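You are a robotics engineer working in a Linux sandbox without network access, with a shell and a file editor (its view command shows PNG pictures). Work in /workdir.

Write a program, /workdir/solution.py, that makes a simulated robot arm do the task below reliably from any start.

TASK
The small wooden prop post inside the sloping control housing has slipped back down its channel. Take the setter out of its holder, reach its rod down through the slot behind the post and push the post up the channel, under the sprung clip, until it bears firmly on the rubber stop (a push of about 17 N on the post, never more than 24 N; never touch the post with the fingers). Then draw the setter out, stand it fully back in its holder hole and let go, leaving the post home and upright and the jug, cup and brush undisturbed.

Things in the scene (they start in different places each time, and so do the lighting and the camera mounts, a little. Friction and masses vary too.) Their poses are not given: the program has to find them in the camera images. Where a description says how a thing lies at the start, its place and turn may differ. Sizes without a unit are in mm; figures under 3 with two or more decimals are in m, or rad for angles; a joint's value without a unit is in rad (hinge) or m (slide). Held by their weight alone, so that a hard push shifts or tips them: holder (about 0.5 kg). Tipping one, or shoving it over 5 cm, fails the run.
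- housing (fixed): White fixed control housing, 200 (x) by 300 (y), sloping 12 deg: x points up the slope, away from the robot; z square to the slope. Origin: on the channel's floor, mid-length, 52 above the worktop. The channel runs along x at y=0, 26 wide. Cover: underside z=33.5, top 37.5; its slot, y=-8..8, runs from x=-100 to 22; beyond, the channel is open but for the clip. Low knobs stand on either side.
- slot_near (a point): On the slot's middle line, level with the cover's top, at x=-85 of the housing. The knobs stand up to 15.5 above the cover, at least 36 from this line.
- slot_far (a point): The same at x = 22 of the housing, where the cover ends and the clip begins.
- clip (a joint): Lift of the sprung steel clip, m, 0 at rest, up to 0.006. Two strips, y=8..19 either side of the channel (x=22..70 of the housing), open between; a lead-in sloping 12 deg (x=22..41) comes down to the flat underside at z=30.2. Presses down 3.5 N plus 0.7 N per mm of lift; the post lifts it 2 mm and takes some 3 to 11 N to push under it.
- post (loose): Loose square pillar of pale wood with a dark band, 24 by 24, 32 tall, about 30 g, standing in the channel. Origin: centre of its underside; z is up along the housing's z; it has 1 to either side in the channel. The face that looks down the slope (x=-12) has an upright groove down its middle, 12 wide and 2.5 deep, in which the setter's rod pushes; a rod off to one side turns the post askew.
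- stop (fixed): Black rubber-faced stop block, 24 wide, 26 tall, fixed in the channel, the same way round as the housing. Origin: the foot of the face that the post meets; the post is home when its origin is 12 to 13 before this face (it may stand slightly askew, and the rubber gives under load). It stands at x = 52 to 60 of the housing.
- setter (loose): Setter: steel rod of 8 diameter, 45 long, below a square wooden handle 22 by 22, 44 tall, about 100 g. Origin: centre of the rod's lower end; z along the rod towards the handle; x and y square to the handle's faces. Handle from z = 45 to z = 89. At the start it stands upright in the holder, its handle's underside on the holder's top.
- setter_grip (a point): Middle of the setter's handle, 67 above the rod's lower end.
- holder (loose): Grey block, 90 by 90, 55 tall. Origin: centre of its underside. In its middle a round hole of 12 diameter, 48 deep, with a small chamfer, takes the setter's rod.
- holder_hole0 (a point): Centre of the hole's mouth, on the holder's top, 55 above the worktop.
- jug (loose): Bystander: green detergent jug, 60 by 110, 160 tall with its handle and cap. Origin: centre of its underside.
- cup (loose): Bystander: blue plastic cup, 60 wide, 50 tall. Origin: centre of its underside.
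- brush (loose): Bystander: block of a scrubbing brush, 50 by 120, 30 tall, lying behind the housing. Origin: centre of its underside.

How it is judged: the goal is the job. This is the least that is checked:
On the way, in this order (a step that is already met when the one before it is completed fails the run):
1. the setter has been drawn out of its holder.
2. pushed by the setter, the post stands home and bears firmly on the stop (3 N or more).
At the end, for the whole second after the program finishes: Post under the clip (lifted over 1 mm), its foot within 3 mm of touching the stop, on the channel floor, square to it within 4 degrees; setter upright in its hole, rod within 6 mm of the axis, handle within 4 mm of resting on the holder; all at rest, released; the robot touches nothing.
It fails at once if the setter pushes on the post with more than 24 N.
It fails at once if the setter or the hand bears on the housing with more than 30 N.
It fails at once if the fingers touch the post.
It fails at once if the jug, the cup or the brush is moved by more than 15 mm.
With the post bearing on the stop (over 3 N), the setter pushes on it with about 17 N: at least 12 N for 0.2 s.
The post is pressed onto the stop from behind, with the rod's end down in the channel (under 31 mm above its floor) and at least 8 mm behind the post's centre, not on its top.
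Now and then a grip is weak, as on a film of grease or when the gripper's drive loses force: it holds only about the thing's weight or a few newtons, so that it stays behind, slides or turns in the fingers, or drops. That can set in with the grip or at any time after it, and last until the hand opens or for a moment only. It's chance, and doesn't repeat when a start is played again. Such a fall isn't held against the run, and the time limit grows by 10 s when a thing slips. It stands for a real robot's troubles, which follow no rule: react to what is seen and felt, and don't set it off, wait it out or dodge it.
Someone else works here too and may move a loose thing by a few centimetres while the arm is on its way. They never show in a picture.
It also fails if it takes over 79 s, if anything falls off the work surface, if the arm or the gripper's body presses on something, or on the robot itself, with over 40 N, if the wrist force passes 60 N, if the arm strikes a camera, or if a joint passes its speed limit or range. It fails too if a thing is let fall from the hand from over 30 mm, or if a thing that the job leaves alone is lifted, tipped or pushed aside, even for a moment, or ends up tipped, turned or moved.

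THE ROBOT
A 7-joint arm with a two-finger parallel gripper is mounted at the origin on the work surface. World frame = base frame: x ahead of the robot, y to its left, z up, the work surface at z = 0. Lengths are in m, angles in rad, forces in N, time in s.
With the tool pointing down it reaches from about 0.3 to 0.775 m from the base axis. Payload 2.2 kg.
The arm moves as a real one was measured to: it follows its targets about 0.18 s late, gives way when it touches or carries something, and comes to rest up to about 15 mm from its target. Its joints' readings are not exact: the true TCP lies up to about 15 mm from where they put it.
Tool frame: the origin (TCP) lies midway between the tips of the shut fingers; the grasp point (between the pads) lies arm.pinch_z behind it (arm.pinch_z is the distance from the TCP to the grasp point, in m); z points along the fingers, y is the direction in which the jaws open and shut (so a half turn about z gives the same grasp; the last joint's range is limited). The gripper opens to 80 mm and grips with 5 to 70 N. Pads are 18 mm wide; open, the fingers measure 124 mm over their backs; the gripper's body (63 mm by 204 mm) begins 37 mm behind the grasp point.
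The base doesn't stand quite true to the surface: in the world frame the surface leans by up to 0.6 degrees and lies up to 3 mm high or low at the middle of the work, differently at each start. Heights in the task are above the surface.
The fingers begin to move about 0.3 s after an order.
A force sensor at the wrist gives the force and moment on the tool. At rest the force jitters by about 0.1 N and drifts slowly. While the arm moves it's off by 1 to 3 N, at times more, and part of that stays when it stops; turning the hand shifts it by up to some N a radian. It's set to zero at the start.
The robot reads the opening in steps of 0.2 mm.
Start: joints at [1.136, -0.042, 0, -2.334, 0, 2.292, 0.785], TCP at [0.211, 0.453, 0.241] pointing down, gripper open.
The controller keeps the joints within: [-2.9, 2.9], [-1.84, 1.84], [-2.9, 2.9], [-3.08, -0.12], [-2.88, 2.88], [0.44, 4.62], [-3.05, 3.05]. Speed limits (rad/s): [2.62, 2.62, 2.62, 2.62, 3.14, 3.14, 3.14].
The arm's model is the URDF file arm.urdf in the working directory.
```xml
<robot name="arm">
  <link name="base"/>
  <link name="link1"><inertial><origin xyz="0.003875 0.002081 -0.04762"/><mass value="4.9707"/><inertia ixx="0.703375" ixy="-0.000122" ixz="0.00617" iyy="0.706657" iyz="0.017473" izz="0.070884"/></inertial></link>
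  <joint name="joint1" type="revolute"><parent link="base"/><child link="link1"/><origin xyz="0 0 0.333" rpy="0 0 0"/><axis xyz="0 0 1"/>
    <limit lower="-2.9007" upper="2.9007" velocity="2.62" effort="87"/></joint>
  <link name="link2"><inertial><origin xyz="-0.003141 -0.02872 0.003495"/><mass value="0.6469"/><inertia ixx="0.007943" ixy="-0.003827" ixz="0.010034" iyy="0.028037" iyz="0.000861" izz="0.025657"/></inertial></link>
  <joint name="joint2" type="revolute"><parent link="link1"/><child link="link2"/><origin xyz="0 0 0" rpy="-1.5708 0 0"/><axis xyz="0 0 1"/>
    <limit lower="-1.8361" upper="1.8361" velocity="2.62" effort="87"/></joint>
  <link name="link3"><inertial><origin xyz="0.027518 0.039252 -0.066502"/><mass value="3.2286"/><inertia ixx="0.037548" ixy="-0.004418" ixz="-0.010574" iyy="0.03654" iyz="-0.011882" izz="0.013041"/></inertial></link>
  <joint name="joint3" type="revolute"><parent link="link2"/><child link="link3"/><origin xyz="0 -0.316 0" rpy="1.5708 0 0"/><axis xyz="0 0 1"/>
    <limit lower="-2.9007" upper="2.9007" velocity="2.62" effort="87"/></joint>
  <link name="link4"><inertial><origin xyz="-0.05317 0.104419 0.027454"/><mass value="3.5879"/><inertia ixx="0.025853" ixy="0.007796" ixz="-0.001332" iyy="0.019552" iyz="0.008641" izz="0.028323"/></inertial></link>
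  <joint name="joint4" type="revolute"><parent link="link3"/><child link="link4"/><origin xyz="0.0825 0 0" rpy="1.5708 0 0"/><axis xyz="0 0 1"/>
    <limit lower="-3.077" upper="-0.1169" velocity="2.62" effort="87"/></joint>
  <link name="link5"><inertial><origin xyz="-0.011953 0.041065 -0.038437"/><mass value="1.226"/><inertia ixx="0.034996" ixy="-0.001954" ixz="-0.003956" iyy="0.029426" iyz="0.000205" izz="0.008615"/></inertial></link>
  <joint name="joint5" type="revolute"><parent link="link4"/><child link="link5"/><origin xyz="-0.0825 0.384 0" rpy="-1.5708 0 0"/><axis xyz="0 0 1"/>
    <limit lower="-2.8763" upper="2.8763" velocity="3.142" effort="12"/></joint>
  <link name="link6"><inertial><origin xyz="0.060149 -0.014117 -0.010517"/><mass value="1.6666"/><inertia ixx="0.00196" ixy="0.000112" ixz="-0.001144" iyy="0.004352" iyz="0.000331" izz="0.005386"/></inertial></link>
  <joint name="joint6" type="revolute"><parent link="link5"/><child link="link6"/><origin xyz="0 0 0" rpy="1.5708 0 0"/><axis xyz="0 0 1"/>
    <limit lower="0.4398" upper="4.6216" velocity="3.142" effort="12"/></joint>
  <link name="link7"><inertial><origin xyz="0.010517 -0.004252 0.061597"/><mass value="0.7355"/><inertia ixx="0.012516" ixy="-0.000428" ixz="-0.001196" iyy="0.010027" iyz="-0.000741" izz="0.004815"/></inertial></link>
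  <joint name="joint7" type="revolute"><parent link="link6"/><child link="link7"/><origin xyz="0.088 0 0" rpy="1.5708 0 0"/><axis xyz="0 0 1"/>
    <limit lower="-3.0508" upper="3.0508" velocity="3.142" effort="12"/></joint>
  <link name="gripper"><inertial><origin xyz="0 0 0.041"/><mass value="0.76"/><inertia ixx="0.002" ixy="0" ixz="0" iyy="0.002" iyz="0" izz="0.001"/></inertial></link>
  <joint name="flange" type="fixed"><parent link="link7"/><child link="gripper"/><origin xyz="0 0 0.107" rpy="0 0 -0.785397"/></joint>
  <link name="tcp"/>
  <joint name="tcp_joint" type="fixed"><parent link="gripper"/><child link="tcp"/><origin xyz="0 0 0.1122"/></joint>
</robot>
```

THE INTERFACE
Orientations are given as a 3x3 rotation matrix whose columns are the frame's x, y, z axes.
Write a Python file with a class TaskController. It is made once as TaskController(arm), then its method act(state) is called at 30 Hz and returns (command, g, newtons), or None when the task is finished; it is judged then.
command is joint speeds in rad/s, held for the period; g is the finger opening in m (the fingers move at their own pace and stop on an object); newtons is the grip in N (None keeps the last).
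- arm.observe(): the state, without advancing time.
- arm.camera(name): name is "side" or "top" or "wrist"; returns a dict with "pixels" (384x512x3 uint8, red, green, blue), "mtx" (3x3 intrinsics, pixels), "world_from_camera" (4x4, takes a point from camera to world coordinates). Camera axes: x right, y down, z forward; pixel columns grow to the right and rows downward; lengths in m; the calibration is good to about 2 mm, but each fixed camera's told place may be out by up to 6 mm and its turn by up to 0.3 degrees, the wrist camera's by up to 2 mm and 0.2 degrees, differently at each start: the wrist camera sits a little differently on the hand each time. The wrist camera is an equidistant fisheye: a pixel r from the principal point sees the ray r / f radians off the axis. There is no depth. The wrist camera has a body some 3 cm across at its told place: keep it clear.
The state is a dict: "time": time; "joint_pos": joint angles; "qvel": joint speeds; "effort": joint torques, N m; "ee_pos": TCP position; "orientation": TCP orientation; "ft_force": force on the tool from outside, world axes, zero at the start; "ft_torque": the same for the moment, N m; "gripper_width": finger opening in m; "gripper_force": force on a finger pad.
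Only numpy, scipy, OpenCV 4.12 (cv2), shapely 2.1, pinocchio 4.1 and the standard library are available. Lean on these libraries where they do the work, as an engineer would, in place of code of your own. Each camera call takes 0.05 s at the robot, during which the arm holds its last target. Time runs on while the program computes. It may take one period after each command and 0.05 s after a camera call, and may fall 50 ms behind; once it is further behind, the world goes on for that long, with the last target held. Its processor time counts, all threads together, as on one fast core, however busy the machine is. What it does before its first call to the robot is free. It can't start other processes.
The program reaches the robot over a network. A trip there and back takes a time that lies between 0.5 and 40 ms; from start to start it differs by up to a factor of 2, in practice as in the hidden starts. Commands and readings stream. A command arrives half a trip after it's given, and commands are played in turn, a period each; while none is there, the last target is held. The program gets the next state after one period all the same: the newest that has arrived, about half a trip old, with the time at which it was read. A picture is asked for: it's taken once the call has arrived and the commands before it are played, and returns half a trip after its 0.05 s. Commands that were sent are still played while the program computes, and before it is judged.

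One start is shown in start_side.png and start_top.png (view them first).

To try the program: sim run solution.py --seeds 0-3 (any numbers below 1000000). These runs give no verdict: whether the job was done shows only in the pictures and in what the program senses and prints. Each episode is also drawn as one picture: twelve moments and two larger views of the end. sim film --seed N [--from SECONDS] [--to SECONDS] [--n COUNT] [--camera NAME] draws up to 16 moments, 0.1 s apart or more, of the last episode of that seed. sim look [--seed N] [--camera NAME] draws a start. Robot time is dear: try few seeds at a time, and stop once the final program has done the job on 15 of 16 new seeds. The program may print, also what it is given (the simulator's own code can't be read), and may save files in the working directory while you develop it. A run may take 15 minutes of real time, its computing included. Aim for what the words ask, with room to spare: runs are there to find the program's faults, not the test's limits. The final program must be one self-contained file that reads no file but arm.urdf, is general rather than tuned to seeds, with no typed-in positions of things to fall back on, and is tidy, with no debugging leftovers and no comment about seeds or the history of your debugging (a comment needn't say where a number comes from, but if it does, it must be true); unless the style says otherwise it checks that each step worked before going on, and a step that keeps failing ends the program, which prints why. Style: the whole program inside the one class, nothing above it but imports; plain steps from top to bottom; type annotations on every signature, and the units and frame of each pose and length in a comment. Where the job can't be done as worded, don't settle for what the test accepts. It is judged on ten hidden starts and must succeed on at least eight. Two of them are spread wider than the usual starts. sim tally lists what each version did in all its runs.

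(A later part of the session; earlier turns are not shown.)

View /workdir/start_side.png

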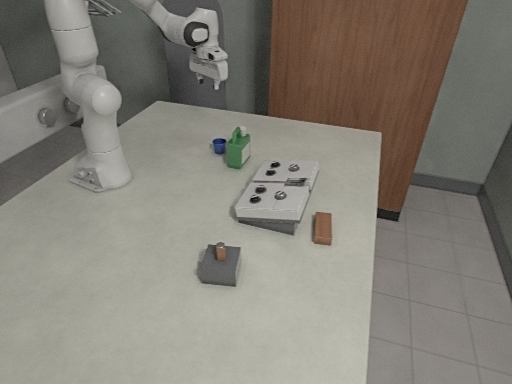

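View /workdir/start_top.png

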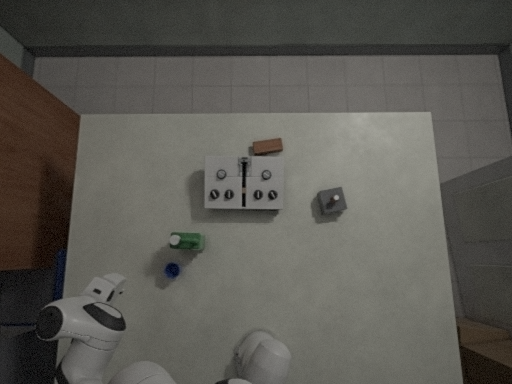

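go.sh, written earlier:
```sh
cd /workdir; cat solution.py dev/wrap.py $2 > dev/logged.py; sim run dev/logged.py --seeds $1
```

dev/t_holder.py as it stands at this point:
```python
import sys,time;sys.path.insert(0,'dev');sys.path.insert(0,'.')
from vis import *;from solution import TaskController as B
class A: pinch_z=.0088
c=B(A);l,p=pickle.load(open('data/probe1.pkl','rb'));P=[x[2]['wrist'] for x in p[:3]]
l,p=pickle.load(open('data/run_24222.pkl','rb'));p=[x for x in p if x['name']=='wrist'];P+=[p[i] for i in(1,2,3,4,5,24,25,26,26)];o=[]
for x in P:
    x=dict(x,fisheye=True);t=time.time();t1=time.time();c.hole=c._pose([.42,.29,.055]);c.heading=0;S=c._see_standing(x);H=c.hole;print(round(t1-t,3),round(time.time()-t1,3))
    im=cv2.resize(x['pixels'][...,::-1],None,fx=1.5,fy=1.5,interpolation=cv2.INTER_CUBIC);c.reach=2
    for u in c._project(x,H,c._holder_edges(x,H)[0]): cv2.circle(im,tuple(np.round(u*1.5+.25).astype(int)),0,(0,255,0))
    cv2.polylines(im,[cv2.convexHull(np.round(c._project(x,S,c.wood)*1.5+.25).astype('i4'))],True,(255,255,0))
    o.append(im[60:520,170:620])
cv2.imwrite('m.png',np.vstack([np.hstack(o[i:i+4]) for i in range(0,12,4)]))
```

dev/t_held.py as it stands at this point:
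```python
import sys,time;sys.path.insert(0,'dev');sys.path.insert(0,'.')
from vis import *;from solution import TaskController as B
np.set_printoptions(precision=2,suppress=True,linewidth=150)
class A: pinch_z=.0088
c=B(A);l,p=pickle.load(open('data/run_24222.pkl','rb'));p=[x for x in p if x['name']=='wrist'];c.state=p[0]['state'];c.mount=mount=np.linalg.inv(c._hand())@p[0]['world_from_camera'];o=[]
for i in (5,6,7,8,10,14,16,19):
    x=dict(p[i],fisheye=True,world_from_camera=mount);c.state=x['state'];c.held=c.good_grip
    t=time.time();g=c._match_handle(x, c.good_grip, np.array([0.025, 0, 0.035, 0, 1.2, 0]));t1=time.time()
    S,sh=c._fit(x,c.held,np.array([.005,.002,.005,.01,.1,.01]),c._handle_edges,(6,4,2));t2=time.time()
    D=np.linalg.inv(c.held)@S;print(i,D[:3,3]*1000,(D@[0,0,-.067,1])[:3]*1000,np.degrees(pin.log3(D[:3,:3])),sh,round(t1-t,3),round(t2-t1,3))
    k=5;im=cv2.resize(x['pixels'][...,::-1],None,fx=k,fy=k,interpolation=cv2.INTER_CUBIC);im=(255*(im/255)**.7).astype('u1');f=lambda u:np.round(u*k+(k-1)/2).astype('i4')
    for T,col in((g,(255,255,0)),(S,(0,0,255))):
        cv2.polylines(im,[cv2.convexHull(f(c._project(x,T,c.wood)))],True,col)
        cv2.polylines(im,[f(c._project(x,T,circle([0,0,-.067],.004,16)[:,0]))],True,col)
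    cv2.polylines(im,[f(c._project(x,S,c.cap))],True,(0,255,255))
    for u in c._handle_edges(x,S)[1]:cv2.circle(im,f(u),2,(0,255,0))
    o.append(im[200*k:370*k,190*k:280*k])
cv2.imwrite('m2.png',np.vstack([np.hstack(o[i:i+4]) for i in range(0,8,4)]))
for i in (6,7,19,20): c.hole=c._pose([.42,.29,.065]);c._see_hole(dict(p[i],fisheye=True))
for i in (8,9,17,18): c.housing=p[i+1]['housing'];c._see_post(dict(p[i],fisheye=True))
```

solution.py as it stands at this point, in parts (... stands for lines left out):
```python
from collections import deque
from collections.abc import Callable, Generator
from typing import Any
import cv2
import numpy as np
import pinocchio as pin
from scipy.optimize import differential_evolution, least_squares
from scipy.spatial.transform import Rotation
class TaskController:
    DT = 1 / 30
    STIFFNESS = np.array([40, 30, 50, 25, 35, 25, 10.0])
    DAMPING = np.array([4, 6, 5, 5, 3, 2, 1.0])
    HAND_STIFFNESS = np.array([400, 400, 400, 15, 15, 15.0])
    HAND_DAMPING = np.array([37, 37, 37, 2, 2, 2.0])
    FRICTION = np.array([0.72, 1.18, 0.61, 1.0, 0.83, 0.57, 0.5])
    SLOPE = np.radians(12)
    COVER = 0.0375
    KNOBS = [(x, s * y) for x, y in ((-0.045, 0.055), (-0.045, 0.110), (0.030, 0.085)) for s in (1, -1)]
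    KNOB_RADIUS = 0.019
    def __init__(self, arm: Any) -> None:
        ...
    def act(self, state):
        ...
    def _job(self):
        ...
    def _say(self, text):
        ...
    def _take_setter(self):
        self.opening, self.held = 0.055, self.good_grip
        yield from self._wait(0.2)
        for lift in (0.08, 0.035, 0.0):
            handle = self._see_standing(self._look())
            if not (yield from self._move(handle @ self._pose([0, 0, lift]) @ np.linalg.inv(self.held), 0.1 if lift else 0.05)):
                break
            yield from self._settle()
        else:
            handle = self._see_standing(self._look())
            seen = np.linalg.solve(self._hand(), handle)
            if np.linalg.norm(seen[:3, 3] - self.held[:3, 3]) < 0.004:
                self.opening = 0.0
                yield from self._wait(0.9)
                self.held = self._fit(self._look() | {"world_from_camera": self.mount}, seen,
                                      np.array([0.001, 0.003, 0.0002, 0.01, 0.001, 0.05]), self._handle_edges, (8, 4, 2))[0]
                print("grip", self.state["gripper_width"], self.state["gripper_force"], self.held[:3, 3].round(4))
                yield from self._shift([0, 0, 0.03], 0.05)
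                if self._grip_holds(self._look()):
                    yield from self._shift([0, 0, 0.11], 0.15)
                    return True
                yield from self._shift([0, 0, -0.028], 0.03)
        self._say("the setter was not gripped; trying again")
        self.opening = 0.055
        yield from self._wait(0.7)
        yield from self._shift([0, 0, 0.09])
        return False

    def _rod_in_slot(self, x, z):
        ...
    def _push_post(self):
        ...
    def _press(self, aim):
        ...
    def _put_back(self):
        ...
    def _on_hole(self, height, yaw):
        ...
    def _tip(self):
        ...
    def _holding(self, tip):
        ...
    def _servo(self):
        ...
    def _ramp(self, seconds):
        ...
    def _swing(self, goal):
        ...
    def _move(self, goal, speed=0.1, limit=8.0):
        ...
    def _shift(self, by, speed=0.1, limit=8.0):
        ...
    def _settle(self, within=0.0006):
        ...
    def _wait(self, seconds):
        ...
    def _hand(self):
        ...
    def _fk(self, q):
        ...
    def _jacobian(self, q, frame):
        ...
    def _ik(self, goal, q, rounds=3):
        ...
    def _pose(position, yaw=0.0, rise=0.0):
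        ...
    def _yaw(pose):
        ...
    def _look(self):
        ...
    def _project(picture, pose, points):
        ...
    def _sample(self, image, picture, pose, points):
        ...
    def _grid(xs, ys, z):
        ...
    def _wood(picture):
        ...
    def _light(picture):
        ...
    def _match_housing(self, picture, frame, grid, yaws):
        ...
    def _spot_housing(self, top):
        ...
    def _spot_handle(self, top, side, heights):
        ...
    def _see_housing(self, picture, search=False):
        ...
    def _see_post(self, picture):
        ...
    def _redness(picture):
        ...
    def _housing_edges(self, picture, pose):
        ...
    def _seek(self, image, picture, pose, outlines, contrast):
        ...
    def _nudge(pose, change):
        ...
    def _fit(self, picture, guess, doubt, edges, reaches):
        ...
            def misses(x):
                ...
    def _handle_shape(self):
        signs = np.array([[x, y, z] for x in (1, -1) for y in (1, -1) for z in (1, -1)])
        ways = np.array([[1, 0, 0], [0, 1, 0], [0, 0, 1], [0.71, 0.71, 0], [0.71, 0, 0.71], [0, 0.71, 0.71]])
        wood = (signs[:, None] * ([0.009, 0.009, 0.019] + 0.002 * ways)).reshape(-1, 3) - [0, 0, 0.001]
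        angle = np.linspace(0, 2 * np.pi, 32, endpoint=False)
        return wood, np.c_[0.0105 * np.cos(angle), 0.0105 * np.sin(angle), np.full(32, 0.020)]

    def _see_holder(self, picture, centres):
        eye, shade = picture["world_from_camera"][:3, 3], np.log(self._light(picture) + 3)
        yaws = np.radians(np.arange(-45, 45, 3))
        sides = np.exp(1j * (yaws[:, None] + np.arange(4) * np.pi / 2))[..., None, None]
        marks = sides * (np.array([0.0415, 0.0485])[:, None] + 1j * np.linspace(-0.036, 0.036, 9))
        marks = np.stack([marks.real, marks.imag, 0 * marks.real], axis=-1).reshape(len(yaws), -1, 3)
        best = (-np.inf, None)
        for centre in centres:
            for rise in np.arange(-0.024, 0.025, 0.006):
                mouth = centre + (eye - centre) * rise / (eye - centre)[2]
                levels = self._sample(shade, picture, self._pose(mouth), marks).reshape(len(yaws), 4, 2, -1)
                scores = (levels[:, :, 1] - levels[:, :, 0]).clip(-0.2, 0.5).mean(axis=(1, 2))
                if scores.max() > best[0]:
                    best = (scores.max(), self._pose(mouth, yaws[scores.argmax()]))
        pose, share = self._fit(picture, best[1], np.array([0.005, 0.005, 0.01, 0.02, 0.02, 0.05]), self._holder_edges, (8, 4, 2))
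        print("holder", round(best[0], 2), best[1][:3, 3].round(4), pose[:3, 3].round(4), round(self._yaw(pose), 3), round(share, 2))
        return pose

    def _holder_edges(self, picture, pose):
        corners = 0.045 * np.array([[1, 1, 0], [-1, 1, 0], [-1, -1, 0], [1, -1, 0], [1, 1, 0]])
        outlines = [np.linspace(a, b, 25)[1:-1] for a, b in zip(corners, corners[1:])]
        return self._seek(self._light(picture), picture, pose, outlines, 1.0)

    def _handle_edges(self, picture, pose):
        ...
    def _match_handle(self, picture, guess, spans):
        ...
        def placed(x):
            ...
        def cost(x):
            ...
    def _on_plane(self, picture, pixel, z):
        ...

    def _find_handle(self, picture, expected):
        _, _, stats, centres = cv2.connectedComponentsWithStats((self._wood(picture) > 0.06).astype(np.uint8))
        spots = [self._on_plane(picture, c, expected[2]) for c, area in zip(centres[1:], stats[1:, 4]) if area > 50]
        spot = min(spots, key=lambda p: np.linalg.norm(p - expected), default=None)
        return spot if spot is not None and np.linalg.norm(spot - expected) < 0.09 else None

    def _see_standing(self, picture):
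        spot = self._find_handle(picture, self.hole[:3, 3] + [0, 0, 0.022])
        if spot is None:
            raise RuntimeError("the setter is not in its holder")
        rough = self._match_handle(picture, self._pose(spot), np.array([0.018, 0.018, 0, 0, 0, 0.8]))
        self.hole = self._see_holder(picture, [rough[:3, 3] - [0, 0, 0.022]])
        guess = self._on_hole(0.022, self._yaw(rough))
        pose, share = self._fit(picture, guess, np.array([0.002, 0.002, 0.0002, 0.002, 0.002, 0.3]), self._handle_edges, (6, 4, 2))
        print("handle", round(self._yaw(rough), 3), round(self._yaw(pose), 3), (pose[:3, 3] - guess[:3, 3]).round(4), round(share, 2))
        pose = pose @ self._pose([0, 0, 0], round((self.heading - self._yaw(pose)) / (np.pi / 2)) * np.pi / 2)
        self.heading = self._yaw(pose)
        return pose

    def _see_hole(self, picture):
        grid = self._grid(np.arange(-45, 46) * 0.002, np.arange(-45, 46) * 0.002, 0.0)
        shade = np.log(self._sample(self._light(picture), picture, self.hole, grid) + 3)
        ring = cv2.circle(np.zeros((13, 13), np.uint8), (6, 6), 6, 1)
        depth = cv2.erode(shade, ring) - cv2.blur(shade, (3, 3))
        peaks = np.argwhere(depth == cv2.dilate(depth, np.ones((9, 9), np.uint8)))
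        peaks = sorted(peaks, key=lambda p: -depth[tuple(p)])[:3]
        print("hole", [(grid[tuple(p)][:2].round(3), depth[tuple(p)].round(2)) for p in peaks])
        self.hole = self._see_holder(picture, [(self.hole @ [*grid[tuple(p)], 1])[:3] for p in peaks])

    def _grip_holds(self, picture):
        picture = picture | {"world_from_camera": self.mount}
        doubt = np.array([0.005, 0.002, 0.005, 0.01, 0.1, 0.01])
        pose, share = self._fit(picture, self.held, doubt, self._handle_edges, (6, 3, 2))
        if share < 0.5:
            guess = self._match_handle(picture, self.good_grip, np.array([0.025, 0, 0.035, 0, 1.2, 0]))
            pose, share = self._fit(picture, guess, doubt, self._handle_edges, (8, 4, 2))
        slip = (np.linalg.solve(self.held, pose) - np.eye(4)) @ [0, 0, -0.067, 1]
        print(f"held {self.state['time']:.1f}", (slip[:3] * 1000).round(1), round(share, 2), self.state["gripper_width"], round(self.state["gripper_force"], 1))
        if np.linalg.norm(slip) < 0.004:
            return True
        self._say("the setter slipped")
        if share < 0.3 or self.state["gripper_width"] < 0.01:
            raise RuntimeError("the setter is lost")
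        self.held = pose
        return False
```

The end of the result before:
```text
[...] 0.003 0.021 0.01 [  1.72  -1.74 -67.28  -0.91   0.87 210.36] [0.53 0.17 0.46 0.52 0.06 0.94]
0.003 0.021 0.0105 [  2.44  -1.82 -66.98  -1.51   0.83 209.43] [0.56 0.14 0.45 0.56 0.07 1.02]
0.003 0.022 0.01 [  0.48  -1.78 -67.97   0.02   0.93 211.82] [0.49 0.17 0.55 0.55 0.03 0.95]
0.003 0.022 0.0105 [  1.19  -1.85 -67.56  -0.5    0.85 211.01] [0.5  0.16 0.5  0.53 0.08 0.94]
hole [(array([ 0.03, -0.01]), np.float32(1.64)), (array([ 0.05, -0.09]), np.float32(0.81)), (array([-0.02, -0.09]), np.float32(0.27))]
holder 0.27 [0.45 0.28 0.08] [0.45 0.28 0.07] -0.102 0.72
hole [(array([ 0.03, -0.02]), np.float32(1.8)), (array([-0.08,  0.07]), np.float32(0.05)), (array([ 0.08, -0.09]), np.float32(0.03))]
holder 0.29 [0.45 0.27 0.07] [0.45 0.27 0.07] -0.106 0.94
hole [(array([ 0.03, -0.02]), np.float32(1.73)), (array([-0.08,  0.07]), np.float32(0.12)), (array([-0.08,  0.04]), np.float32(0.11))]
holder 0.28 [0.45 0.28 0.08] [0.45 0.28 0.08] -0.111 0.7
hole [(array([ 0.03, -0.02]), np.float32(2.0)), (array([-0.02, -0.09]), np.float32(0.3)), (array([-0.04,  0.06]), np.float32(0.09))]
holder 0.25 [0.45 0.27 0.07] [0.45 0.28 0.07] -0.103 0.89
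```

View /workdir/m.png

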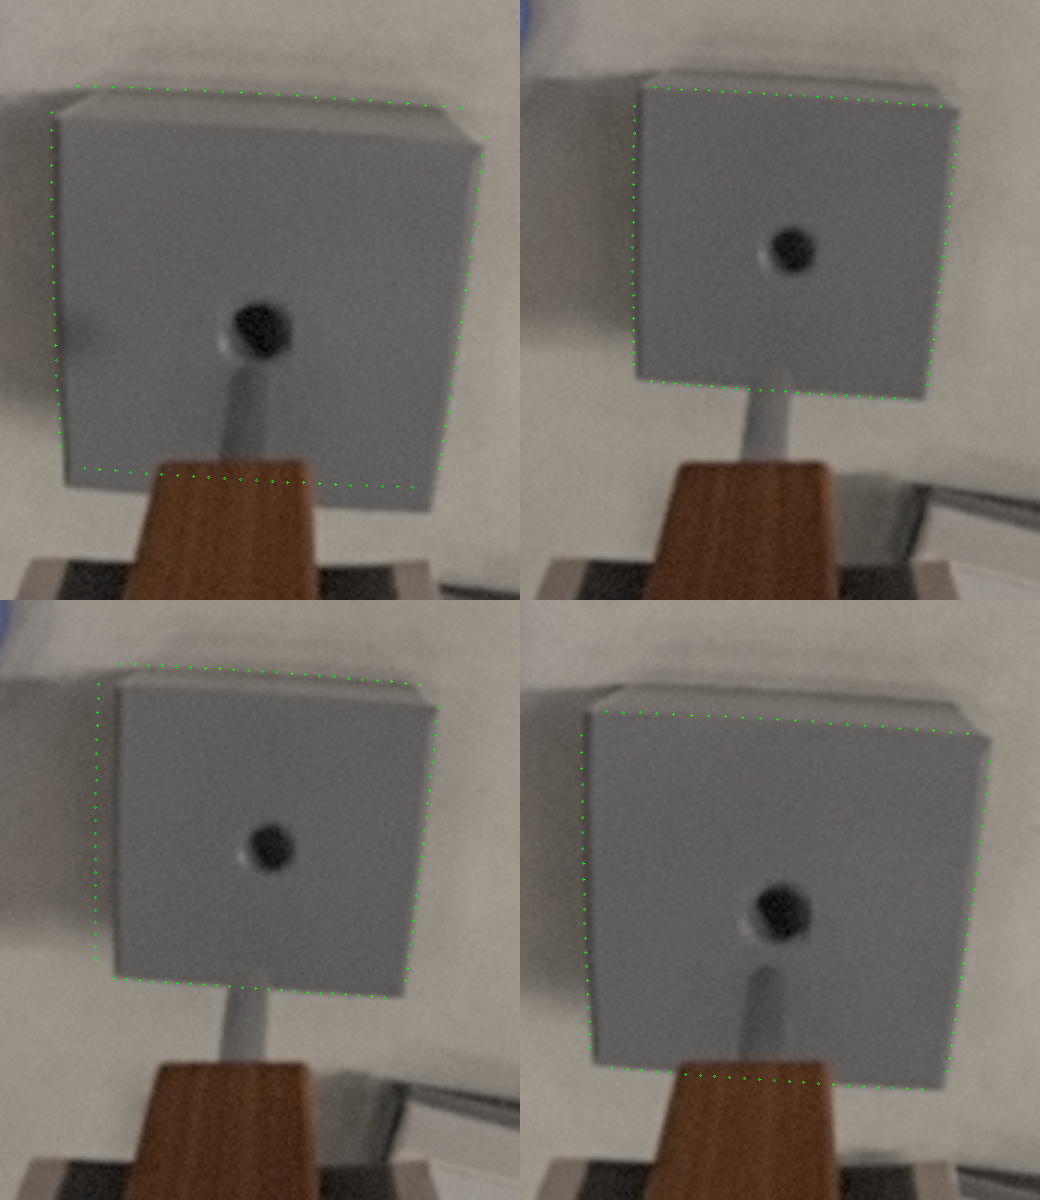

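```bash
cd /workdir; python3 - <<'E'
s=open('solution.py').read()
a=s.index("    def _see_holder(");b=s.index("    def _holder_edges(")
s=s[:a]+'''    def _see_holder(self, picture, centre, rise):
        eye, yaws = picture["world_from_camera"][:3, 3], np.radians(np.arange(-45, 45, 2))
        sides = np.exp(1j * (yaws[:, None] + np.arange(4) * np.pi / 2))[..., None, None]
        marks = sides * (np.arange(56, 125)[:, None] * 0.0005 + 1j * np.linspace(-0.032, 0.032, 7))
        marks = np.stack([marks.real, marks.imag, 0 * marks.real], axis=-1).reshape(4 * len(yaws), -1, 3)
        shade = self._sample(np.log(self._light(picture) + 3), picture, self._pose(centre), marks).reshape(len(yaws), 4, -1, 7)
        step = shade[:, :, 4:] - shade[:, :, :-4]
        edge = np.maximum(step, -0.6 * step).clip(0, 0.25).mean(axis=-1) ** 0.5
        spread = int(np.clip(90 * rise / (eye - centre)[2], 1, 18))
        sizes, shifts = np.arange(-spread, spread + 1)[:, None], np.arange(-12, 13)
        pairs = edge[:, :2, 32 + sizes + shifts] + edge[:, 2:, 32 + sizes - shifts] - 0.0005 * shifts**2
        scores = pairs.max(axis=-1).sum(axis=1)
        k, size = np.unravel_index(scores.argmax(), scores.shape)
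        pose = self._pose(centre, yaws[k]) @ self._pose([*0.0005 * shifts[pairs[k, :, size].argmax(axis=-1)], 0])
        pose[:3, 3] = eye + (pose[:3, 3] - eye) * 90 / (90 + size - spread)
        p0 = pose
        pose, share = self._fit(picture, pose, np.array([0.002, 0.002, 0.003, 0.02, 0.02, 0.03]), self._holder_edges, (3, 2, 2))
        print("holder %.2f" % scores.max(), (p0[:3, 3] * 1000).round(1), (pose[:3, 3] * 1000).round(1), np.degrees(pose[:2, 2]).round(1), round(self._yaw(pose), 3), round(share, 2))
        return pose

'''+s[b:]
s=s.replace("self._see_holder(picture, [rough[:3, 3] - [0, 0, 0.022]])","self._see_holder(picture, rough[:3, 3] - [0, 0, 0.022], rise)").replace("def _see_standing(self, picture):","def _see_standing(self, picture, rise=0.005):")
s=s.replace("""            handle = self._see_standing(self._look())
            if not (""","""            handle = self._see_standing(self._look(), 0.025 if lift > 0.05 else 0.005)
            if not (""")
a=s.index("        peaks = np.argwhere(depth");b=s.index("    def _grip_holds(")
s=s[:a]+'''        rim = cv2.circle(np.zeros((19, 19), np.uint8), (9, 9), 9, 1)
        depth -= 0.5 * (cv2.dilate(shade, rim) - np.median(shade[30:-30, 30:-30])).clip(0)
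        peak = np.unravel_index(cv2.blur(depth, (3, 3)).argmax(), depth.shape)
        print("hole", grid[peak][:2].round(3), depth[peak].round(2))
        self.hole = self._see_holder(picture, (self.hole @ [*grid[peak], 1])[:3], 0.005)

'''+s[b:]
s=s.replace("([0.009, 0.009, 0.019] + 0.002 * ways)).reshape(-1, 3) - [0, 0, 0.001]","([0.008, 0.008, 0.019] + 0.003 * ways)).reshape(-1, 3)").replace("np.c_[0.0105 * np.cos(angle), 0.0105 * np.sin(angle), np.full(32, 0.020)]","np.c_[0.0102 * np.cos(angle), 0.0102 * np.sin(angle), np.full(32, 0.022)]")
open('solution.py','w').write(s)
E
sed -i 's/c._see_standing(x)/c._see_standing(x,.02)/' dev/t_holder.py; sed -i 's/for i in (6,7,19,20): c.hole=c._pose(\[.42,.29,.065\])/for i in (6,7,19,20,21,22): c.hole=c._pose([.42,.29,.068])/' dev/t_held.py; python3 dev/t_holder.py; python3 dev/t_held.py | tail -16
```

```text
holder 1.92 [442.2 276.1  64.5] [442.8 276.3  68.3] [-1.6  0.1] -0.103 0.84
handle 0.013 -0.017 [ 0.0014 -0.0001  0.    ] 0.98
0.0 0.382
holder 1.98 [439.9 277.   64.6] [440.6 277.   68. ] [-3.1 -0. ] -0.101 0.91
handle -0.078 0.118 [ 0.0021 -0.0006  0.0001] 0.86
0.0 0.309
holder 1.98 [439.2 277.4  66.1] [439.3 277.5  67.8] [-3.1 -0.4] -0.1 0.97
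handle 0.138 0.065 [ 0.0019 -0.0002  0.0001] 0.82
0.0 0.255
holder 1.94 [445.3 273.8  66.3] [446.  274.4  69.4] [-1.2 -1.1] -0.103 0.97
handle 0.077 0.124 [ 0.0003 -0.0001  0.    ] 0.91
0.0 0.275
holder 1.95 [444.9 275.7  67.3] [444.9 275.8  68.6] [-1.3 -0.6] -0.103 1.0
handle 0.081 0.066 [-0.0001 -0.0001 -0.    ] 0.91
0.0 0.232
holder 1.78 [443.8 276.7  68.7] [443.8 276.6  68. ] [-1.3 -0.5] -0.101 0.83
handle 0.238 0.042 [-0.0002 -0.0001 -0.    ] 0.96
0.0 0.271
holder 1.57 [442.2 276.8  67. ] [443.1 277.   67.7] [-0.9 -0.8] -0.099 0.57
handle 0.403 0.022 [-0.0004  0.0006 -0.    ] 0.89
0.0 0.235
holder 1.62 [443.4 277.4  69.1] [443.3 276.9  67.7] [-0.4 -0.6] -0.1 0.65
handle 0.568 0.04 [ 0.0017 -0.0003 -0.    ] 0.96
0.0 0.248
holder 1.62 [444.  276.7  69.1] [443.6 277.1  67.8] [-0.8 -0.6] -0.098 0.62
handle 0.603 0.049 [ 0.0019 -0.0004 -0.    ] 0.88
0.0 0.288
holder 1.62 [443.3 277.1  68.1] [443.8 277.1  67.6] [-0.2 -0.9] -0.101 0.59
handle 0.41 -0.094 [ 0.0005 -0.0003 -0.0001] 0.68
0.0 0.235
holder 1.95 [445.3 275.8  69.4] [445.3 275.9  68.7] [-1.2 -0.6] -0.102 0.99
handle -0.021 0.027 [ 0.002  -0.0007  0.    ] 0.98
0.0 0.311
holder 1.95 [445.3 275.8  69.4] [445.3 275.9  68.7] [-1.2 -0.6] -0.102 0.99
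handle -0.021 0.027 [ 0.002  -0.0007  0.    ] 0.98
0.0 0.334
hole [ 0.03 -0.01] 1.44
holder 1.81 [444.4 275.3  66. ] [444.7 276.   68.8] [-1.4 -0.8] -0.103 0.89
hole [ 0.03 -0.02] 1.79
holder 1.84 [448.  273.7  65.2] [446.3 274.5  69.3] [-1.1 -0.9] -0.106 0.92
hole [ 0.03 -0.02] 1.73
holder 1.85 [446.  274.2  68. ] [446.4 274.6  69.7] [-0.9 -1.2] -0.109 0.97
hole [ 0.03 -0.01] 1.96
holder 1.80 [445.  275.6  68. ] [445.1 275.8  69. ] [-1.2 -0.9] -0.103 0.89
hole [ 0.03 -0.01] 1.44
holder 1.77 [444.8 276.1  68. ] [444.4 276.2  68.5] [-1.4 -0.7] -0.102 0.88
hole [ 0.03 -0.01] 0.46
holder 1.77 [444.3 276.1  68. ] [444.4 276.4  68.2] [-0.4 -1. ] -0.102 0.8
post -0.025 0.0 47.7 2.8
post -0.028 0.0 47.7 3.3
post 0.0355 0.059 48.1 5.5
post 0.037 0.0615 40.5 3.6
```

```bash
cd /workdir; python3 - <<'E'
s=open('solution.py').read()
s=s.replace("np.array([0.002, 0.002, 0.003, 0.02, 0.02, 0.03])","np.array([0.002, 0.002, 0.003, 0.01, 0.01, 0.03])")
s=s.replace("np.array([0.001, 0.003, 0.0002, 0.01, 0.001, 0.05])","np.array([0.002, 0.003, 0.0005, 0.01, 0.03, 0.05])")
s=s.replace("""        if np.linalg.norm(slip) < 0.004:
            return True
""","""        if np.linalg.norm(slip) < 0.004 and share > 0.4:
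            self.held = pin.SE3.Interpolate(pin.SE3(self.held), pin.SE3(pose), 0.3).homogeneous
            return True
""")
open('solution.py','w').write(s)
E
bash dev/go.sh 1-6
```

```text
seed 1: ran (41.9 s, 0.07 s of it while the program computed)
  peaks (forces smoothed over 0.04 s; joint_speed as a share of its limit): {'wrist_N': 17.76, 'joint_speed': 0.43}
  printed:
    holder 1.83 [ 583.7 -423.5   66.3] [ 583.3 -424.5   65.7] [-0.1  0.7] 0.262 0.84
    handle 0.217 0.373 [ 0.0008  0.0009 -0.    ] 0.77
    holder 1.83 [ 584.2 -421.7   65.7] [ 584.  -421.9   65.1] [-0.1  1.1] 0.264 0.85
    handle 0.313 0.228 [ 0.0001  0.0004 -0.0001] 0.9
    holder 1.80 [ 584.2 -419.8   65.1] [ 584.  -420.    65.1] [-0.2  1.6] 0.265 0.82
    handle 0.252 0.265 [ 0.0002 -0.     -0.    ] 0.8
    holder 1.75 [ 585.  -417.9   66.2] [ 584.4 -418.9   65. ] [-0.5  1.7] 0.27 0.6
    handle 0.268 0.36 [ 0.0008 -0.     -0.0001] 0.84
    grip 0.021665999999999998 69.99858498573303 [ 0.0008 -0.0005 -0.0082]
    held 9.4 [ 0.   0.2 -0.9] 0.98 0.021665999999999998 70.0
    housing [ 12.7 -15.3   8.9] 0.83
    held 12.8 [-0.3 -0.3 -0.3] 0.88 0.021665999999999998 70.0
    post -0.034 -0.01 46.5 5.5
    housing [-0.8  0.7 -0.5] 0.78
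    held 14.0 [-0.1 -0.1 -0.4] 0.89 0.021665999999999998 70.0
    post -0.0335 -0.01 49.1 5.2
    housing [-0.4  0.7 -0.1] 0.71
    held 16.3 [ 0.2 -0.  -0.2] 0.93 0.021665999999999998 70.0
    housing [ 0.3 -0.4 -0.2] 0.7
    held 17.0 [0.1 0.1 0.1] 0.8 0.021665999999999998 70.0
    housing [ 0.1 -0.4 -0.2] 0.66
    held 17.6 [ 0.2  0.1 -0.2] 0.8 0.021665999999999998 70.0
    housing [-0.4 -0.4 -0.1] 0.67
    held 18.3 [ 0.2  0.3 -0. ] 0.82 0.021665999999999998 70.0
    housing [ 0.3 -0.6 -0. ] 0.65
    held 19.0 [ 0.   0.1 -0.1] 0.89 0.021665999999999998 70.0
     23.1 s  push ended at x = 31.4 mm with 16.9 N
    housing [ 0.2 -1.2 -0.1] 0.75
    held 25.2 [-0.3 -0.1 -0.3] 0.86 0.021665999999999998 70.0
    post 0.0315 0.055 55.4 4.2
    held 28.2 [-0.8  0.1 -0.6] 0.73 0.021665999999999998 70.0
    hole [-0.002 -0.006] 1.3
    holder 1.75 [ 583.7 -423.7   65.2] [ 583.6 -424.5   64.9] [0.1 0.5] 0.261 0.74
    held 29.4 [ 0.2 -0.3 -0.1] 0.86 0.021665999999999998 70.0
    hole [0.    0.002] 1.5
    holder 1.66 [ 583.1 -419.5   60.6] [ 582.5 -417.3   64.7] [-0.2  0.6] 0.261 0.55
    held 32.6 [-0.  -0.1 -0.4] 0.79 0.021665999999999998 70.0
    hole [ 0.    -0.006] 1.52
    holder 1.68 [ 583.7 -422.1   64.8] [ 584.  -422.6   65.3] [0.  0.8] 0.264 0.64
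    held 33.4 [ 0.1  0.2 -0. ] 0.75 0.021665999999999998 70.0
    hole [0. 0.] 1.48
    holder 1.64 [ 583.8 -422.5   63.2] [ 583.9 -422.    65.1] [-0.1  1. ] 0.263 0.68
    depth 0.04645646307844657
    holder 1.84 [ 583.6 -421.4   67.1] [ 583.9 -421.7   65.3] [-0.1  1.3] 0.263 0.85
    handle 0.303 0.329 [-0.0003 -0.0009  0.    ] 0.84
     40.5 s  done
    LOG 15544
seed 2: ran (53.58 s, 0.08 s of it while the program computed)
  peaks (forces smoothed over 0.04 s; joint_speed as a share of its limit): {'wrist_N': 17.76, 'joint_speed': 0.39}
  printed:
    holder 1.78 [444.2 310.3  63.6] [445.2 308.3  62.5] [-0.2 -0.3] 0.274 0.7
    handle 0.584 0.545 [-0.0004  0.0001  0.    ] 0.73
    holder 1.77 [443.5 314.9  66.6] [444.7 311.7  64.4] [-0.8 -0.4] 0.284 0.81
    handle 0.55 0.465 [-0.0012 -0.0005  0.    ] 0.98
    holder 1.79 [443.6 312.3  64.4] [443.2 311.9  63.9] [-1.  -0.6] 0.285 0.78
    handle 0.618 0.626 [-0.0007  0.0001 -0.    ] 0.89
    holder 1.74 [443.4 312.9  62.7] [442.4 312.8  63.9] [-0.8 -0.4] 0.286 0.69
    handle 0.51 0.571 [-0.0009 -0.0004 -0.0001] 0.92
    grip 0.021823 16.59350574016571 [ 0.0017  0.0007 -0.0087]
    held 7.6 [ -0.7  -0.9 -30.2] 0.94 0.021665999999999998 2.9
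      7.6 s  the setter slipped
      9.0 s  the setter was not gripped; trying again
    holder 1.80 [443.9 315.5  68.2] [445.  312.   64.8] [-0.8 -0.4] 0.284 0.82
    handle 0.563 0.56 [-0.0006  0.0001  0.    ] 1.0
    holder 1.76 [443.2 315.7  68.8] [444.7 311.9  64.6] [-0.9 -0.4] 0.284 0.83
    handle 0.608 0.661 [-0.0002  0.0006  0.    ] 0.93
    holder 1.82 [443.6 312.7  64.6] [443.5 312.4  64. ] [-1.1 -0.7] 0.286 0.82
    handle 0.608 0.646 [-0.0002  0.0007 -0.    ] 0.94
    holder 1.74 [442.5 312.7  64. ] [442.4 312.8  63.9] [-0.9 -0.4] 0.285 0.67
    handle 0.651 0.606 [-0.0004  0.0004 -0.0001] 0.88
    grip 0.021823 22.12101101875305 [ 0.0017  0.0007 -0.0087]
    held 16.4 [ -0.3   0.4 -24. ] 0.92 0.021195 70.0
     16.4 s  the setter slipped
     17.4 s  the setter was not gripped; trying again
    holder 1.81 [444.4 315.5  68.6] [445.8 311.7  64.9] [-0.6 -0.3] 0.283 0.8
    handle 0.582 0.581 [ 0.      0.0008 -0.    ] 0.94
    holder 1.78 [443.8 315.1  66.9] [444.9 311.9  64.4] [-0.9 -0.4] 0.285 0.82
    handle 0.588 0.687 [0.0004 0.0014 0.    ] 0.93
    holder 1.86 [443.8 312.4  64.4] [443.6 312.6  64. ] [-1.2 -0.6] 0.286 0.83
    handle 0.683 0.617 [0.0005 0.0012 0.    ] 0.9
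    holder 1.73 [441.6 312.1  62.8] [442.2 311.9  61.3] [-0.3  0.8] 0.285 0.68
    handle 0.664 0.702 [ 0.0014 -0.0001  0.0001] 0.54
    grip 0.021509 69.93455529212952 [-0.0007  0.0008 -0.0062]
    held 25.0 [ 0.4 -0.8  0.1] 0.89 0.021509 69.9
    housing [ 7.2 -4.7  9.6] 0.86
    held 28.1 [-0.2 -0.9  0.9] 0.88 0.021509 69.9
    post -0.044 -0.02 56.0 4.4
    housing [-1.4  1.4 -0.1] 0.77
    held 29.2 [ 0.2 -0.9  0.1] 0.93 0.021509 69.9
    post -0.044 -0.02 58.8 4.5
    housing [-0.9  0.6 -0.1] 0.75
    held 31.5 [ 0.1 -0.6  0.5] 0.82 0.021509 69.9
    housing [ 0.2 -0.6 -0.3] 0.7
    held 32.2 [ 0.4 -0.3  0.2] 0.88 0.021509 69.9
    housing [ 0.2 -0.6 -0.4] 0.65
    held 32.9 [ 0.3 -0.2  0.2] 0.84 0.021509 69.9
    housing [-0.  -0.5 -0.2] 0.6
    held 33.5 [ 0.2 -0.2  0.4] 0.88 0.021509 69.9
    housing [ 0.1 -0.6 -0.1] 0.59
    held 34.1 [ 0.2 -0.1 -0. ] 0.86 0.021509 69.9
    housing [ 0.2 -0.5 -0.4] 0.59
    held 34.9 [ 0.1 -0.1  0. ] 0.84 0.021509 70.0
     39.0 s  push ended at x = 34.8 mm with 16.9 N
    housing [ 0.3 -1.2 -0.2] 0.73
    held 41.1 [-0.2 -0.2  0.3] 0.88 0.021509 69.9
    post 0.0345 0.058 57.6 4.8
    held 43.9 [-0.6  0.3 -0.3] 0.8 0.021509 69.9
    hole [ 0.006 -0.004] 1.67
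    holder 1.70 [447.3 311.6  64. ] [447.7 311.7  64.7] [-0.5 -0.4] 0.278 0.68
    held 45.0 [-0.3  0.  -0.5] 0.77 0.021509 69.9
    hole [0. 0.] 1.76
    holder 1.67 [445.  316.9  66.8] [445.9 314.1  65.1] [-0.1  0.4] 0.286 0.6
    depth 0.04758051390930272
    holder 1.77 [445.5 311.8  60.9] [446.2 309.1  58.7] [-0.8 -0.3] 0.28 0.73
    handle 0.523 0.427 [0.0008 0.0024 0.0001] 0.72
     52.1 s  done
    LOG 22229
seed 3: ran (36.94 s, 0.05 s of it while the program computed)
  peaks (forces smoothed over 0.04 s; joint_speed as a share of its limit): {'wrist_N': 17.83, 'joint_speed': 0.43}
  printed:
    holder 1.66 [ 485.4 -361.7   60.8] [ 486. -363.   60.] [-0.5  0.2] 0.258 0.68
    handle 0.038 -0.003 [ 0.0001  0.0015 -0.    ] 0.94
    holder 1.78 [ 486.5 -358.5   62.1] [ 487.  -358.9   61.7] [-0.2  0.5] 0.248 0.83
    handle -0.0 0.049 [-0.0004  0.0004 -0.    ] 0.8
    holder 1.75 [ 487.5 -357.5   60.1] [ 487.5 -357.4   60.9] [-0.6  1. ] 0.254 0.73
    handle 0.06 0.039 [-0.0006  0.0003 -0.0001] 0.96
    holder 1.57 [ 486.6 -356.4   60.9] [ 488.  -357.3   60.3] [-0.3  0.5] 0.247 0.47
    handle 0.026 0.054 [-0.001   0.0014 -0.0001] 0.7
    grip 0.021665999999999998 68.93241048557684 [ 0.0013  0.0006 -0.0084]
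    held 9.2 [0.5 0.  0.2] 0.9 0.021665999999999998 68.9
    housing [10.7 -3.   6.8] 0.82
    held 12.0 [-0.1 -0.4 -0.4] 0.88 0.021665999999999998 68.9
    post -0.041 -0.017 56.0 3.6
    housing [-0.2  1.6 -0.1] 0.75
    held 13.4 [-0.9 -0.2  0.3] 0.88 0.021665999999999998 68.9
    post -0.0425 -0.017 56.8 4.0
    housing [-0.3  0.5 -0.1] 0.67
    held 15.7 [0.6 0.4 0. ] 0.84 0.021665999999999998 68.9
    housing [-0.  -0.1  0. ] 0.65
    held 16.4 [0.4 0.2 0.2] 0.88 0.021665999999999998 68.9
    housing [ 0.  -0.3 -0.3] 0.61
    held 17.1 [ 0.2 -0.1 -0.2] 0.8 0.021665999999999998 68.9
    housing [ 0.  -0.4 -0. ] 0.64
    held 17.7 [0.4 0.3 0.5] 0.76 0.021665999999999998 68.9
    housing [-0.1 -0.3 -0.1] 0.6
    held 18.3 [-0.2 -0.1 -0.7] 0.86 0.021665999999999998 68.9
    housing [ 0.2 -0.3 -0.1] 0.63
    held 19.1 [-0.4 -0.1 -0.4] 0.84 0.021665999999999998 68.9
     22.8 s  push ended at x = 29.9 mm with 17.0 N
    housing [ 0.  -1.  -0.1] 0.73
    held 24.9 [-0.4  0.1  0. ] 0.86 0.021665999999999998 68.9
    post 0.03 0.054 55.5 3.3
    held 27.4 [0.  0.4 0.5] 0.84 0.021665999999999998 68.9
    hole [ 0.    -0.004] 1.7
    holder 1.57 [ 485.4 -361.5   60.3] [ 485.4 -362.4   59.6] [-0.8  0.5] 0.262 0.69
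    held 28.5 [ 0.3  0.3 -0. ] 0.78 0.021665999999999998 68.9
    hole [0.004 0.002] 1.78
    holder 1.65 [ 486.2 -359.6   59.6] [ 486.7 -358.7   61.9] [-0.4  0.4] 0.249 0.69
    depth 0.046169942105842826
    holder 1.75 [ 486.4 -358.2   61.9] [ 486.9 -358.8   61.9] [-0.3  0.4] 0.25 0.84
    handle 0.046 0.025 [-0.0007 -0.0009 -0.    ] 0.92
     35.5 s  done
    LOG 14815
seed 4: ran (37.9 s)
  peaks (forces smoothed over 0.04 s; joint_speed as a share of its limit): {'wrist_N': 17.53, 'joint_speed': 0.4}
  printed:
    holder 1.82 [615.3 286.2  66.3] [616.2 285.3  65.8] [-0.1 -0. ] 0.352 0.72
    handle 0.526 0.654 [-0.001   0.0005  0.    ] 0.88
    holder 1.82 [612.5 286.3  63.7] [613.9 286.6  65.4] [-0.4  0.3] 0.358 0.78
    handle 0.498 0.428 [-0.0014  0.0001 -0.    ] 0.88
    holder 1.72 [612.7 289.3  66.9] [612.7 287.8  65.6] [-0.8  0.2] 0.361 0.67
    handle 0.548 0.479 [-0.0008  0.0002  0.    ] 0.84
    holder 1.74 [610.2 288.7  63.2] [610.7 289.   65. ] [-1.3 -1.1] 0.325 0.4
    handle 0.578 0.471 [ 0.0004  0.0001 -0.0001] 0.7
    grip 0.021665999999999998 69.97791767120361 [-0.0011  0.0009 -0.0074]
    held 8.0 [ 0.4 -0.4 -0.8] 0.96 0.021665999999999998 70.0
    housing [18.   1.2 10.1] 0.86
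    held 11.2 [-0.4 -0.3  0.2] 0.98 0.021665999999999998 70.0
    post -0.0405 -0.0165 49.6 4.4
    housing [-1.2  1.  -0.3] 0.73
    held 12.8 [-0.4 -0.3  0.6] 0.98 0.021665999999999998 70.0
    post -0.0405 -0.0165 49.2 4.9
    housing [-0.7  0.6 -0.1] 0.64
    held 15.8 [ 0.2 -0.3  0.4] 0.98 0.021665999999999998 70.0
    housing [-0.  -0.6 -0.2] 0.65
    held 16.6 [ 0.2  0.  -0. ] 0.98 0.021665999999999998 70.0
    housing [ 0.2 -0.5 -0.5] 0.6
    held 17.2 [-0.   0.  -0.2] 0.88 0.021665999999999998 70.0
    housing [ 0.1 -0.6 -0.1] 0.58
    held 17.9 [ 0.1 -0.1  0.1] 0.92 0.021665999999999998 70.0
    housing [ 0.  -0.6 -0.1] 0.55
    held 18.5 [ 0.1 -0.2 -0.2] 0.96 0.021665999999999998 70.0
    housing [ 0.2 -0.8 -0.1] 0.59
    held 19.4 [-0.1  0.   0.1] 0.96 0.021665999999999998 70.0
     23.2 s  push ended at x = 34.1 mm with 16.9 N
    housing [ 0.4 -0.9 -0.1] 0.74
    held 25.2 [-0.3 -0.1  0.2] 0.94 0.021665999999999998 70.0
    post 0.035 0.058 49.5 4.0
    held 28.2 [-0.1 -0.3 -1. ] 0.9 0.021665999999999998 70.0
    hole [ 0.004 -0.006] 1.44
    holder 1.71 [614.5 285.6  65. ] [615.2 285.5  66.2] [-0.2 -0.1] 0.353 0.74
    held 29.4 [ 0.2 -0.  -0.6] 0.94 0.021665999999999998 70.0
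    hole [0. 0.] 1.5
    holder 1.65 [613.9 286.1  66.2] [614.  286.5  65.9] [-0.5 -0. ] 0.358 0.69
    depth 0.046599037377374364
    holder 1.78 [614.1 286.7  65.9] [614.2 286.5  65.7] [-0.5  0.3] 0.359 0.77
    handle 0.447 0.482 [ 0.0007 -0.001   0.    ] 0.86
     36.5 s  done
    LOG 46586
seed 5: ran (36.13 s, 0.05 s of it while the program computed)
  peaks (forces smoothed over 0.04 s; joint_speed as a share of its limit): {'wrist_N': 17.39, 'joint_speed': 0.4}
  printed:
    holder 1.85 [464.1 394.5  66.3] [464.8 394.8  66. ] [-0.4 -0.2] 0.473 0.85
    handle -0.799 -0.886 [-0.0005 -0.0008 -0.    ] 0.82
    holder 1.93 [461.9 394.9  66. ] [462.6 394.3  65.2] [-0.8 -0.4] 0.477 0.94
    handle -0.781 -0.766 [-0.0012 -0.0004  0.    ] 0.93
    holder 1.88 [461.2 396.   65.2] [461.2 395.3  65.6] [-1.3 -0.6] 0.48 0.88
    handle 0.789 0.79 [-0.0005 -0.0002 -0.    ] 0.94
    holder 1.78 [460.1 395.3  63.1] [460.2 395.7  65.6] [-1.3 -0.9] 0.481 0.67
    handle 0.713 0.847 [ 0.0001  0.     -0.0001] 0.86
    grip 0.021665999999999998 69.9912428855896 [-0.      0.0018 -0.0085]
    held 7.6 [ 0.5 -0.1 -0.1] 0.8 0.021665999999999998 70.0
    housing [15.6 -0.5  7. ] 0.85
    held 11.1 [-0.   0.2 -0.7] 0.82 0.021665999999999998 70.0
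    post -0.044 -0.0205 47.9 3.0
    housing [-0.9  1.3 -0.1] 0.75
    held 12.2 [-0.  -0.2 -1.3] 0.73 0.021665999999999998 70.0
    post -0.044 -0.0205 49.5 3.3
    housing [-0.5  0.7 -0.1] 0.69
    held 14.4 [ 0.1  0.1 -1. ] 0.77 0.021665999999999998 70.0
    housing [-0.1 -0.4 -0.1] 0.65
    held 15.2 [ 0.1  0.1 -0.4] 0.77 0.021665999999999998 70.0
    housing [-0.1 -0.5 -0.2] 0.65
    held 15.8 [ 0.1  0.1 -0.7] 0.7 0.021665999999999998 70.0
    housing [ 0.1 -0.4 -0.3] 0.62
    held 16.4 [-0.2 -0.1 -1. ] 0.68 0.021665999999999998 70.0
    housing [ 0.1 -0.6 -0.1] 0.64
    held 17.1 [ 0.1  0.1 -0.1] 0.77 0.021665999999999998 70.0
    housing [ 0.1 -0.7 -0.1] 0.62
    held 17.8 [-0.3 -0.1  0.2] 0.7 0.021665999999999998 70.0
     21.5 s  push ended at x = 29.4 mm with 16.8 N
    housing [ 0.5 -0.9  0. ] 0.7
    held 23.5 [-0.2 -0.   0.1] 0.73 0.021665999999999998 70.0
    post 0.0305 0.0535 49.4 3.4
    held 26.6 [-0.  -0.3  1.3] 0.75 0.021665999999999998 70.0
    hole [ 0.004 -0.004] 1.63
    holder 1.78 [465.4 393.4  65.7] [464.8 393.5  65.6] [-0.7 -0.2] 0.474 0.9
    held 27.8 [ 0.5 -0.3  1. ] 0.7 0.021665999999999998 70.0
    hole [-0.002  0.   ] 1.48
    holder 1.73 [462.4 394.3  63.4] [462.9 394.3  65.3] [-0.7 -0.3] 0.476 0.77
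    depth 0.04578446563044161
    holder 1.92 [462.4 394.2  65.3] [462.9 394.4  65.5] [-0.9 -0.4] 0.476 0.93
    handle 0.712 0.703 [ 0.0007 -0.0008  0.0001] 0.94
     34.8 s  done
    LOG 480
seed 6: ran (36.09 s, 0.06 s of it while the program computed)
  peaks (forces smoothed over 0.04 s; joint_speed as a share of its limit): {'wrist_N': 17.54, 'joint_speed': 0.32}
  printed:
    holder 1.80 [510.1 427.4  66.3] [510.9 428.1  68.6] [-0.1 -0.3] 0.445 0.86
    handle 0.264 0.327 [-0.0002  0.      0.    ] 0.91
    holder 1.96 [508.5 428.7  66.5] [509.5 429.9  69.2] [-0.5 -0.3] 0.444 0.99
    handle 0.283 0.165 [-0.0006 -0.0002  0.0001] 1.0
    holder 1.93 [508.5 430.4  70.8] [508.  430.4  68.9] [-0.9 -0.2] 0.447 0.89
    handle 0.157 0.083 [-0.001  -0.      0.0001] 0.92
    holder 1.83 [505.9 430.1  67.7] [506.8 430.8  68.8] [-0.9 -0. ] 0.448 0.7
    handle 0.241 0.235 [-0.0004 -0.0002  0.0001] 0.95
    grip 0.021823 68.00429087068551 [ 0.      0.0012 -0.0088]
    held 7.5 [ 0.2 -0.3 -0.3] 0.86 0.021823 68.0
    housing [15.7  0.  12. ] 0.67
    held 10.6 [-0.   0.1 -0.7] 0.95 0.021823 68.0
    post -0.0365 -0.012 44.7 2.8
    housing [-1.1  0.9 -0.1] 0.6
    held 11.8 [ 0.1  0.1 -0.2] 0.8 0.021823 68.0
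    post -0.0365 -0.012 42.9 3.6
    housing [-0.7  0.6 -0.1] 0.58
    held 14.0 [ 0.2 -0.  -0.8] 0.88 0.021823 68.0
    housing [ 0.2 -0.5 -0.3] 0.53
    held 14.7 [ 0.2  0.1 -0.3] 0.89 0.021823 68.0
    housing [ 0.1 -0.6 -0.3] 0.51
    held 15.3 [ 0.1  0.  -0.4] 0.91 0.021823 68.0
    housing [ 0.  -0.6 -0.2] 0.48
    held 16.0 [0.3 0.2 0.3] 0.91 0.021823 68.0
    housing [-0.  -0.6 -0.2] 0.47
    held 16.6 [ 0.2  0.1 -0.1] 0.86 0.021823 68.0
    housing [ 0.2 -0.7 -0.1] 0.52
    held 17.5 [-0.3 -0.2 -0.1] 0.86 0.021823 68.0
     21.7 s  push ended at x = 37.7 mm with 17.0 N
    housing [ 0.6 -0.9 -0.2] 0.57
    held 23.8 [-0.6  0.   0.1] 0.88 0.021665999999999998 69.0
    post 0.037 0.061 47.8 3.0
    held 26.5 [-0.8  0.   1.1] 0.77 0.021665999999999998 69.0
    hole [ 0.004 -0.004] 1.71
    holder 1.81 [512.5 428.7  66.2] [511.1 428.6  69.6] [-0.1 -0.5] 0.446 0.9
    held 27.7 [-0.2 -0.1  0.4] 0.84 0.021665999999999998 69.0
    hole [0.    0.002] 1.87
    holder 1.81 [509.3 428.9  69.6] [509.5 429.5  69.3] [-0.2 -0.1] 0.445 0.89
    depth 0.0452897316230452
    holder 1.95 [509.6 429.3  69.3] [509.8 429.5  69.2] [-0.5 -0.3] 0.443 0.97
    handle 0.189 0.104 [ 0.001 -0.001  0.   ] 0.92
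     34.7 s  done
    LOG 38260
seed 1 drawn, picture: /workdir/pics/film_35_1.png
seed 2 drawn, picture: /workdir/pics/film_35_2.png
seed 3 drawn, picture: /workdir/pics/film_35_3.png
seed 4 drawn, picture: /workdir/pics/film_35_4.png
seed 5 drawn, picture: /workdir/pics/film_35_5.png
seed 6 drawn, picture: /workdir/pics/film_35_6.png
6 run
```

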